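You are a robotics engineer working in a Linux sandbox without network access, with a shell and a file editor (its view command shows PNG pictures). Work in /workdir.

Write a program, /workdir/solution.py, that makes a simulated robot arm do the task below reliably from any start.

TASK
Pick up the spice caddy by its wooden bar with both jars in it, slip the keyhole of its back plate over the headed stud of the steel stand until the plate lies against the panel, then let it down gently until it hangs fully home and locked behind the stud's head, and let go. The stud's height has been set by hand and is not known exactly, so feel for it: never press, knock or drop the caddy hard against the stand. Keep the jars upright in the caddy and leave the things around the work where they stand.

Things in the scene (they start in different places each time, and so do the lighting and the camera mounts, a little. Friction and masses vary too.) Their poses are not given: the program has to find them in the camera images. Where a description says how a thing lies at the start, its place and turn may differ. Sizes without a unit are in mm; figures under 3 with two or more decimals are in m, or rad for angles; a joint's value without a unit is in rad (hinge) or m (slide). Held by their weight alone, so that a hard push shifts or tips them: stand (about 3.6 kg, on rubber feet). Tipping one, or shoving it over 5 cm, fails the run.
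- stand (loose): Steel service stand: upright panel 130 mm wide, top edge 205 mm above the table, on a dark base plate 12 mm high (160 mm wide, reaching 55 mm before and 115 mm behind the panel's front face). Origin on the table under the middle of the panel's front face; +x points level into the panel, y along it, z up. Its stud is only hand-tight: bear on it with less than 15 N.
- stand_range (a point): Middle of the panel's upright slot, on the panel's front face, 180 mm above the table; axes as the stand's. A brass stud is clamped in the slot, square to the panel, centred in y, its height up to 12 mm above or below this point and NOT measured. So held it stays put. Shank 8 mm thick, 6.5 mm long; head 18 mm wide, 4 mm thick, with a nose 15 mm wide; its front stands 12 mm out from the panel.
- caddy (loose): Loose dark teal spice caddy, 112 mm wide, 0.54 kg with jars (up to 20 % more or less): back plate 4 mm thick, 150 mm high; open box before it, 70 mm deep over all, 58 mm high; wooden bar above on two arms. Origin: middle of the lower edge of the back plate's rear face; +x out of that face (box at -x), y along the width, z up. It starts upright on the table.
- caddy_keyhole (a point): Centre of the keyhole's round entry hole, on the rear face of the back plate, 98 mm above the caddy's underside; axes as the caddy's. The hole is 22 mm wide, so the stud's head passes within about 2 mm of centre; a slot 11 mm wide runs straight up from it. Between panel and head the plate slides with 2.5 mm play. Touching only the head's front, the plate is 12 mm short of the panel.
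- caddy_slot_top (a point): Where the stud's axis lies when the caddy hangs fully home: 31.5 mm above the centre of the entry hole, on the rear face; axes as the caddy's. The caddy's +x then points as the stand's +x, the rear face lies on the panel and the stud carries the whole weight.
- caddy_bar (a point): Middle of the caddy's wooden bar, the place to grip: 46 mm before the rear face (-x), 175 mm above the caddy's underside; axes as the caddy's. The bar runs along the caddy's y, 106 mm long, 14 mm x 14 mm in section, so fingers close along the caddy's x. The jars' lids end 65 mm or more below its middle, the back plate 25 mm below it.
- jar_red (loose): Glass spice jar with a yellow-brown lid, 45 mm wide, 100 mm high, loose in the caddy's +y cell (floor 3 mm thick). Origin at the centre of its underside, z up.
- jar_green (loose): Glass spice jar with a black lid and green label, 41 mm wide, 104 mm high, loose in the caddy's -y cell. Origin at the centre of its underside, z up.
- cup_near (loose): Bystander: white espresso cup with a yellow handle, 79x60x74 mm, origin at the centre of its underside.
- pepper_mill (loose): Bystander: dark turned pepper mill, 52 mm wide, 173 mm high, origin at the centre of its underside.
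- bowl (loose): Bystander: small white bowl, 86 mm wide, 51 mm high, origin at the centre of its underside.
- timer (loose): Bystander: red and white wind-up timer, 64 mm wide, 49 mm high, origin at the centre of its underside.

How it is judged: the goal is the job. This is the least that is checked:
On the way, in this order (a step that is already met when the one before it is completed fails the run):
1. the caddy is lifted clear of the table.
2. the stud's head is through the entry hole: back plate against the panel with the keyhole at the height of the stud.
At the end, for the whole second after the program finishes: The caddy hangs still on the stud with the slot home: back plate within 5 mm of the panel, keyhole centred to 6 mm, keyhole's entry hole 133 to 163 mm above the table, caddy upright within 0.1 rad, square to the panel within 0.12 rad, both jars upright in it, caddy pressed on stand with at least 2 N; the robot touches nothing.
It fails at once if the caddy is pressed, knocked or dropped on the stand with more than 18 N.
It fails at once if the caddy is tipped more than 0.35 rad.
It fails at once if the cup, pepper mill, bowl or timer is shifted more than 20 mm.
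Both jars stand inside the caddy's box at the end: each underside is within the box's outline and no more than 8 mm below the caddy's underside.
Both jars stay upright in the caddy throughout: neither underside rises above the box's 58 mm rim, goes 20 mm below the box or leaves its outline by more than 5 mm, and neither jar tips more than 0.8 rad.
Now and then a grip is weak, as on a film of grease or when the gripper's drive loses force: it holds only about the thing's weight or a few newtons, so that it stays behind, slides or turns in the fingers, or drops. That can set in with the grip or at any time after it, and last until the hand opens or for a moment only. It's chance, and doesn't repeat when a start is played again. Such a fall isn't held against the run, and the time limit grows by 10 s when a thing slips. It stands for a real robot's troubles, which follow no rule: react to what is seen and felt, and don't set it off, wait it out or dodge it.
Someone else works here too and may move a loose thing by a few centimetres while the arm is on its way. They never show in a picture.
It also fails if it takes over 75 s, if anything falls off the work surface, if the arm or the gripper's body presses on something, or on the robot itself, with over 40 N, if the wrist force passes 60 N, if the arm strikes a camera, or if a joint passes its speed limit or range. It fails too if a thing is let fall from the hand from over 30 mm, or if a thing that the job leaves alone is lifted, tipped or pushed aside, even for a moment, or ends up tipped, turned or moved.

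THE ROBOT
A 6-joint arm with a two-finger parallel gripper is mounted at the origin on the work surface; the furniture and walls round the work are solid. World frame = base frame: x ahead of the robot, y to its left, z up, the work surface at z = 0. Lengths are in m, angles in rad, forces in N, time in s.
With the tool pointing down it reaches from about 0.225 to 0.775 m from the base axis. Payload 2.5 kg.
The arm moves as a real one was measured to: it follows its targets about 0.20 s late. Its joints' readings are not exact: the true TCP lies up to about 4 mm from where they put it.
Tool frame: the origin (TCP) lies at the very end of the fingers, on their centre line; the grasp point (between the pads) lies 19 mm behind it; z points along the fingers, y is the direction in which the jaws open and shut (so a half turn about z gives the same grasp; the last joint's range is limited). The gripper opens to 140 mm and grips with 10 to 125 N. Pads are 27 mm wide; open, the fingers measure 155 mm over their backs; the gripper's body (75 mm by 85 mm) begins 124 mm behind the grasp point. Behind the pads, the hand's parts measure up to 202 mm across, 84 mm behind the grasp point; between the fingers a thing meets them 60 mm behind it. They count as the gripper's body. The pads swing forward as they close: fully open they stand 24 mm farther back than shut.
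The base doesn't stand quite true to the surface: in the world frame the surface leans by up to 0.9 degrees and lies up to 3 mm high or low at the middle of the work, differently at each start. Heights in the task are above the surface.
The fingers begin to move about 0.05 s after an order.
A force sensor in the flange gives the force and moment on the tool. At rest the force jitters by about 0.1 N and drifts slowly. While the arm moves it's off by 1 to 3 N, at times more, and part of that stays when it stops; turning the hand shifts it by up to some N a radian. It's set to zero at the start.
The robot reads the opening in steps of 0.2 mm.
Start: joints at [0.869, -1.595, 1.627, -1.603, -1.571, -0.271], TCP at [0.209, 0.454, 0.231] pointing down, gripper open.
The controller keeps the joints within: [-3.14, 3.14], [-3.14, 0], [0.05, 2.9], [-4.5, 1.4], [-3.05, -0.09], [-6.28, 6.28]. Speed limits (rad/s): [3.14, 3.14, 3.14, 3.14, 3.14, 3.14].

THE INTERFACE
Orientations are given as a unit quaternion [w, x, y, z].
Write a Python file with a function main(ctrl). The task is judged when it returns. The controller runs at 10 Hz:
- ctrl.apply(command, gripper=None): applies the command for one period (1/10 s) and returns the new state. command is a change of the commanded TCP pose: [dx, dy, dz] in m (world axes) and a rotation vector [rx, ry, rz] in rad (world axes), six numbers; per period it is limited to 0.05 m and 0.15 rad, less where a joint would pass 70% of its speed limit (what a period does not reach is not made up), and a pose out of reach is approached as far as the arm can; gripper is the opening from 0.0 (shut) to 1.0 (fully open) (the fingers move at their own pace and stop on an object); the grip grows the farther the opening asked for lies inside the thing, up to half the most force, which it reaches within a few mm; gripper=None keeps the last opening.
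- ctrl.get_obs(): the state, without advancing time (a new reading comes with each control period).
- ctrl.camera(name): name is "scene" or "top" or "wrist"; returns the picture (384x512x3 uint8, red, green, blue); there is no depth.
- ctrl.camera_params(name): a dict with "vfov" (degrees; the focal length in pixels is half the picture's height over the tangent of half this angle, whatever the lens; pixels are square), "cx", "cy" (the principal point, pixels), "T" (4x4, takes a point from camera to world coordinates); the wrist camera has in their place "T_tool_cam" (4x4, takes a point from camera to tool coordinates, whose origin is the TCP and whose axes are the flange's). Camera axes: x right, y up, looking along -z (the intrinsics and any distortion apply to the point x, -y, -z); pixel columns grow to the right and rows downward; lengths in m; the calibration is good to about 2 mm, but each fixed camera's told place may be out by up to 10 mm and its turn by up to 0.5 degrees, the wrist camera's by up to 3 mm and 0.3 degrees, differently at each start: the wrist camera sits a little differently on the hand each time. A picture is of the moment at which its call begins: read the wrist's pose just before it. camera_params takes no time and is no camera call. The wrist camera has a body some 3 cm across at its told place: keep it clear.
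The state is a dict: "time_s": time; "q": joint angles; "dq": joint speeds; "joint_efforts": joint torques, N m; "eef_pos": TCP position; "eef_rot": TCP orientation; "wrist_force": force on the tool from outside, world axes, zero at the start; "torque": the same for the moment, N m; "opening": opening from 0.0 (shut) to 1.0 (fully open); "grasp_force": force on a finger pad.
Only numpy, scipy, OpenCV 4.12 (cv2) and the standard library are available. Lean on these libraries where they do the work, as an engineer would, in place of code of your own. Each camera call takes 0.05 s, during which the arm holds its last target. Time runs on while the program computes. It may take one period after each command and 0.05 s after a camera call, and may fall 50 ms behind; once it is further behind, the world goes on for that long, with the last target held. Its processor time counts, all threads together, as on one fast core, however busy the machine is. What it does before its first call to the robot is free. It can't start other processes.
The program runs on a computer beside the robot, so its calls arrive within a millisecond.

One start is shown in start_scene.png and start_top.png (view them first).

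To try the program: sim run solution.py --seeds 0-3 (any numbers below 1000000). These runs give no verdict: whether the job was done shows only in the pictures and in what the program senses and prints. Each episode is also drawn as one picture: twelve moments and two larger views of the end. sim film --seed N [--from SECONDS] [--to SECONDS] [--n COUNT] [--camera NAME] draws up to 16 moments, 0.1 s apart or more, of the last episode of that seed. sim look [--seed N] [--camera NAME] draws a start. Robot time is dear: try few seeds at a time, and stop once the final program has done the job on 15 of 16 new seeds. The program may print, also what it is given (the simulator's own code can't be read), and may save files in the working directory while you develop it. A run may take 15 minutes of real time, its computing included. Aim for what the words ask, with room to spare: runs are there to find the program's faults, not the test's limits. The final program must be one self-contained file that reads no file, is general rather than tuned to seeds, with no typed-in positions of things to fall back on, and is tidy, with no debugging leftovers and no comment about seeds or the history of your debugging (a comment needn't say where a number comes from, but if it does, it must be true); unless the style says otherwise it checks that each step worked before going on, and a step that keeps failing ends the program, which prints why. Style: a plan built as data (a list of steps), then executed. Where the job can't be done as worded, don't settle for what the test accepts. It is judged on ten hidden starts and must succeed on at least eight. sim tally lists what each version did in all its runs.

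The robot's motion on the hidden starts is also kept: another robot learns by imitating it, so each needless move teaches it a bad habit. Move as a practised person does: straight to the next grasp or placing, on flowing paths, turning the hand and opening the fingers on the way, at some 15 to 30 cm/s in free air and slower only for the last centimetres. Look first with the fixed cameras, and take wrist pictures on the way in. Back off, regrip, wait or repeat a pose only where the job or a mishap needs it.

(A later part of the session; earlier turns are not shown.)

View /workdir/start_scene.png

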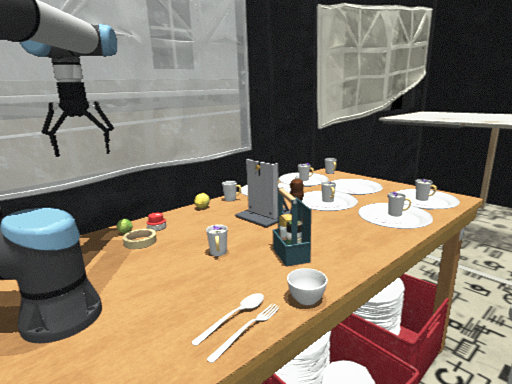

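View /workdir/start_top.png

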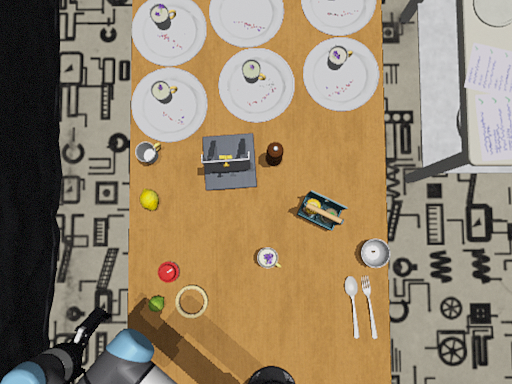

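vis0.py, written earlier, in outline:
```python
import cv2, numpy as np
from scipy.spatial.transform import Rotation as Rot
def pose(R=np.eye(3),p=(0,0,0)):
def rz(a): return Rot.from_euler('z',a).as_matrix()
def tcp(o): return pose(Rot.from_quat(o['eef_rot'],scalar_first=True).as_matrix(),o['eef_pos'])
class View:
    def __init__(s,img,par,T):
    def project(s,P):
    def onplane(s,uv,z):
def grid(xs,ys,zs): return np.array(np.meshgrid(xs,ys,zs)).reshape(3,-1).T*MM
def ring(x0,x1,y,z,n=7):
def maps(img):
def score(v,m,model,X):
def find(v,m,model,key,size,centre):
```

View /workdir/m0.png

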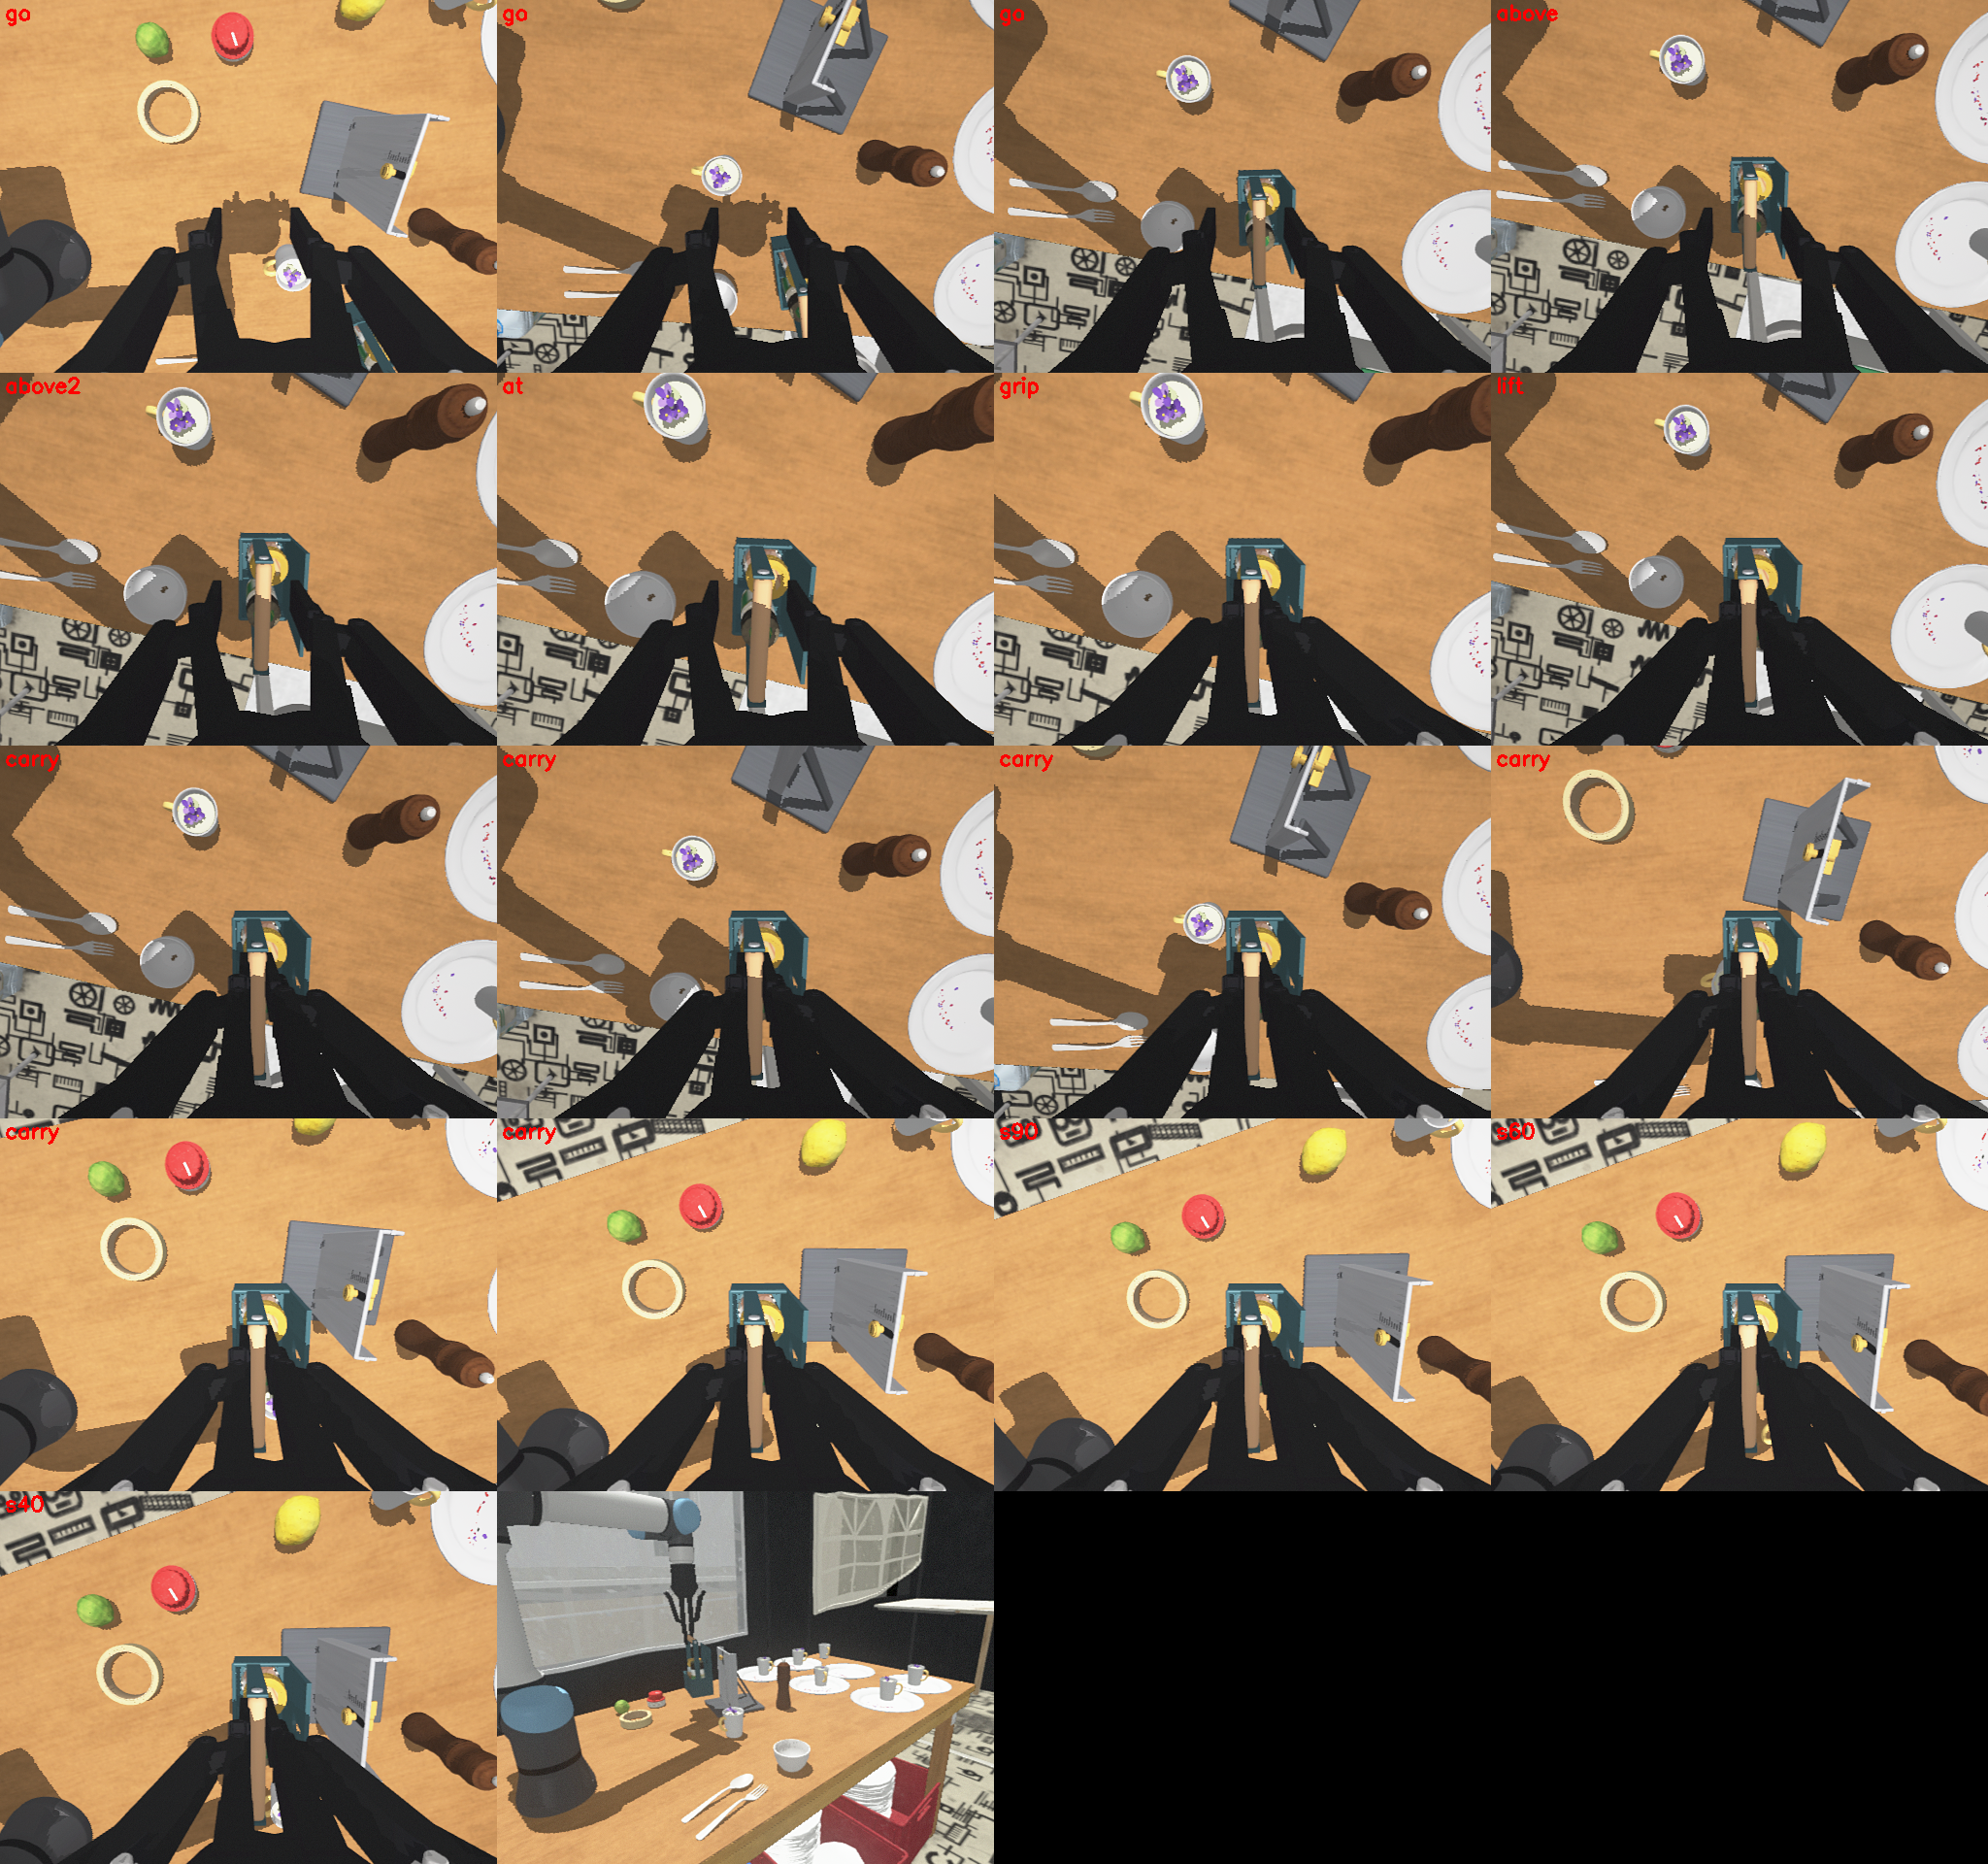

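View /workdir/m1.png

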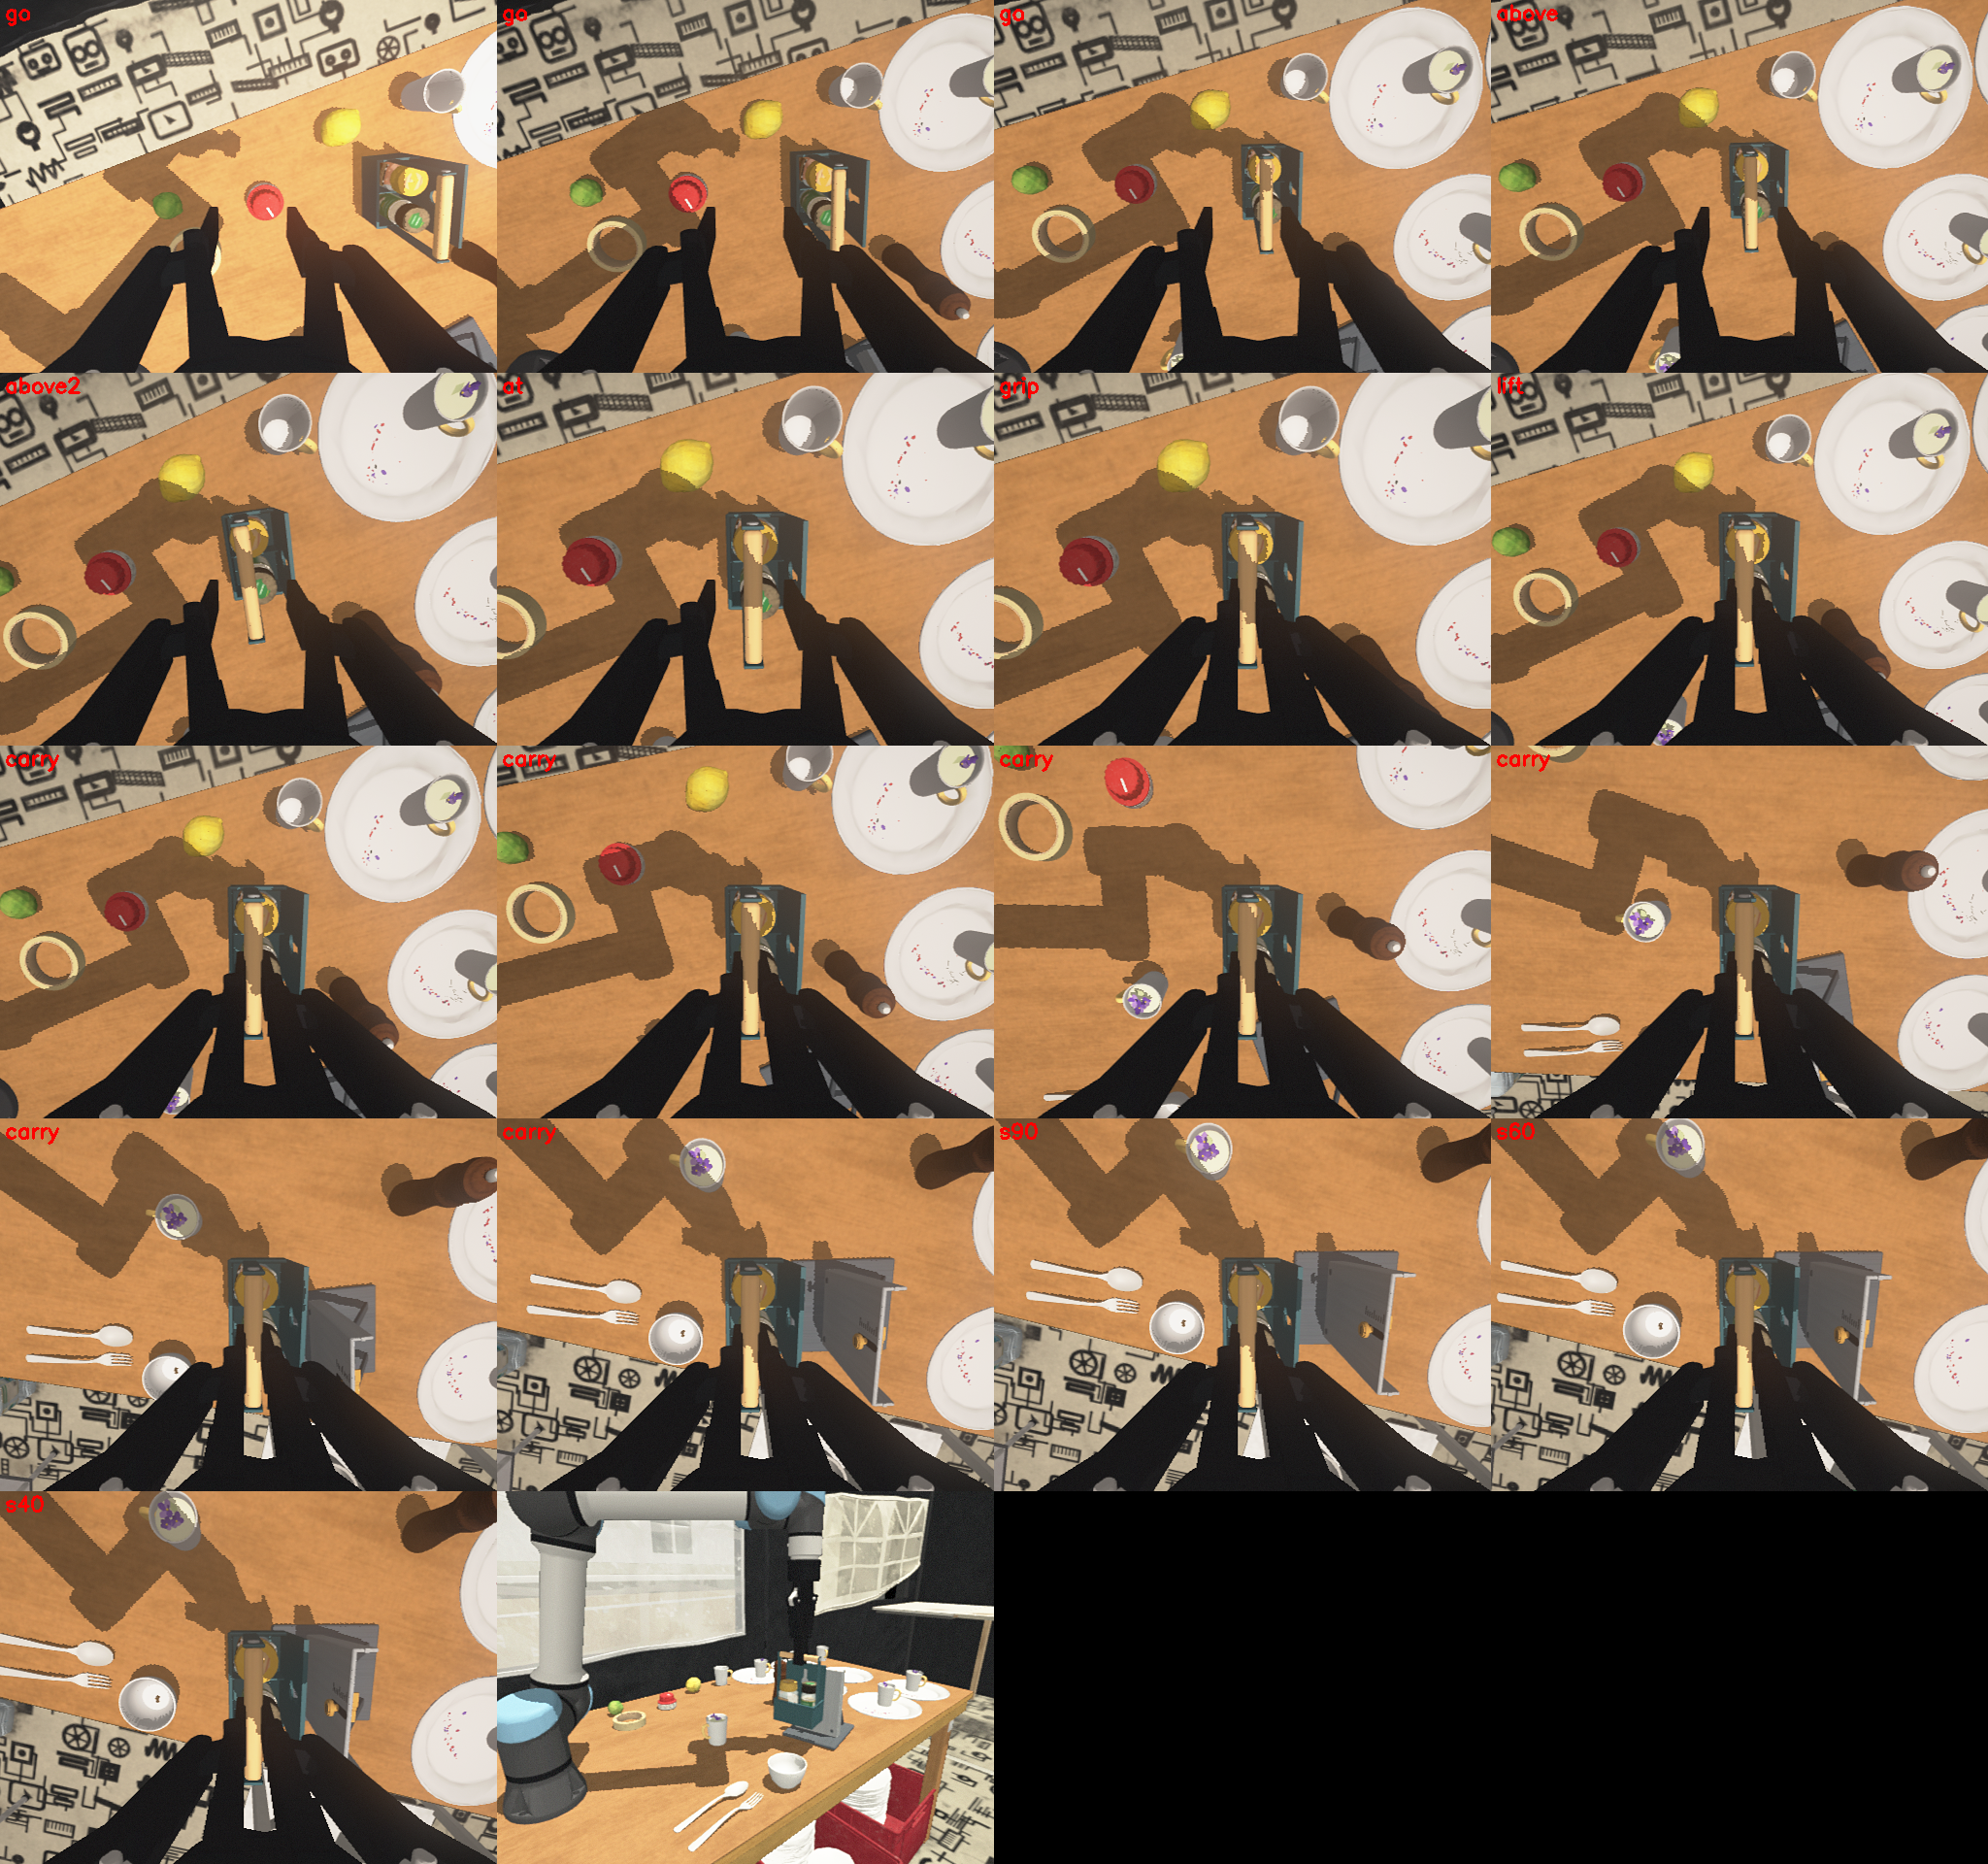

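```bash
cd /workdir; cat > t3.py <<'E'
import pickle,sys
from vis0 import *
a=pickle.load(open('data/ex1_0.558.pkl','rb'));b=pickle.load(open('data/ex1_0.642.pkl','rb'))
g=lambda d,t:[s for s in d['shots'] if s[0]==t][-1][2]
z=lambda im,x,y,w,h,s: cv2.resize((255*(im[y:y+h,x:x+w]/255.)**.7).astype(np.uint8),None,fx=s,fy=s,interpolation=cv2.INTER_CUBIC)
cv2.imwrite('m0.png',np.vstack([z(g(a,'s60'),225,130,230,180,5),z(g(b,'s60'),225,130,230,180,5)])[:,:,::-1])
cv2.imwrite('m1.png',np.hstack([z(g(a,'at'),225,155,110,200,6),z(g(b,'at'),225,130,110,200,6),z(b['shots'][2][2],365,130,110,200,6)])[:,:,::-1])
E
python3 t3.py
```

View /workdir/m0.png

View /workdir/m1.png

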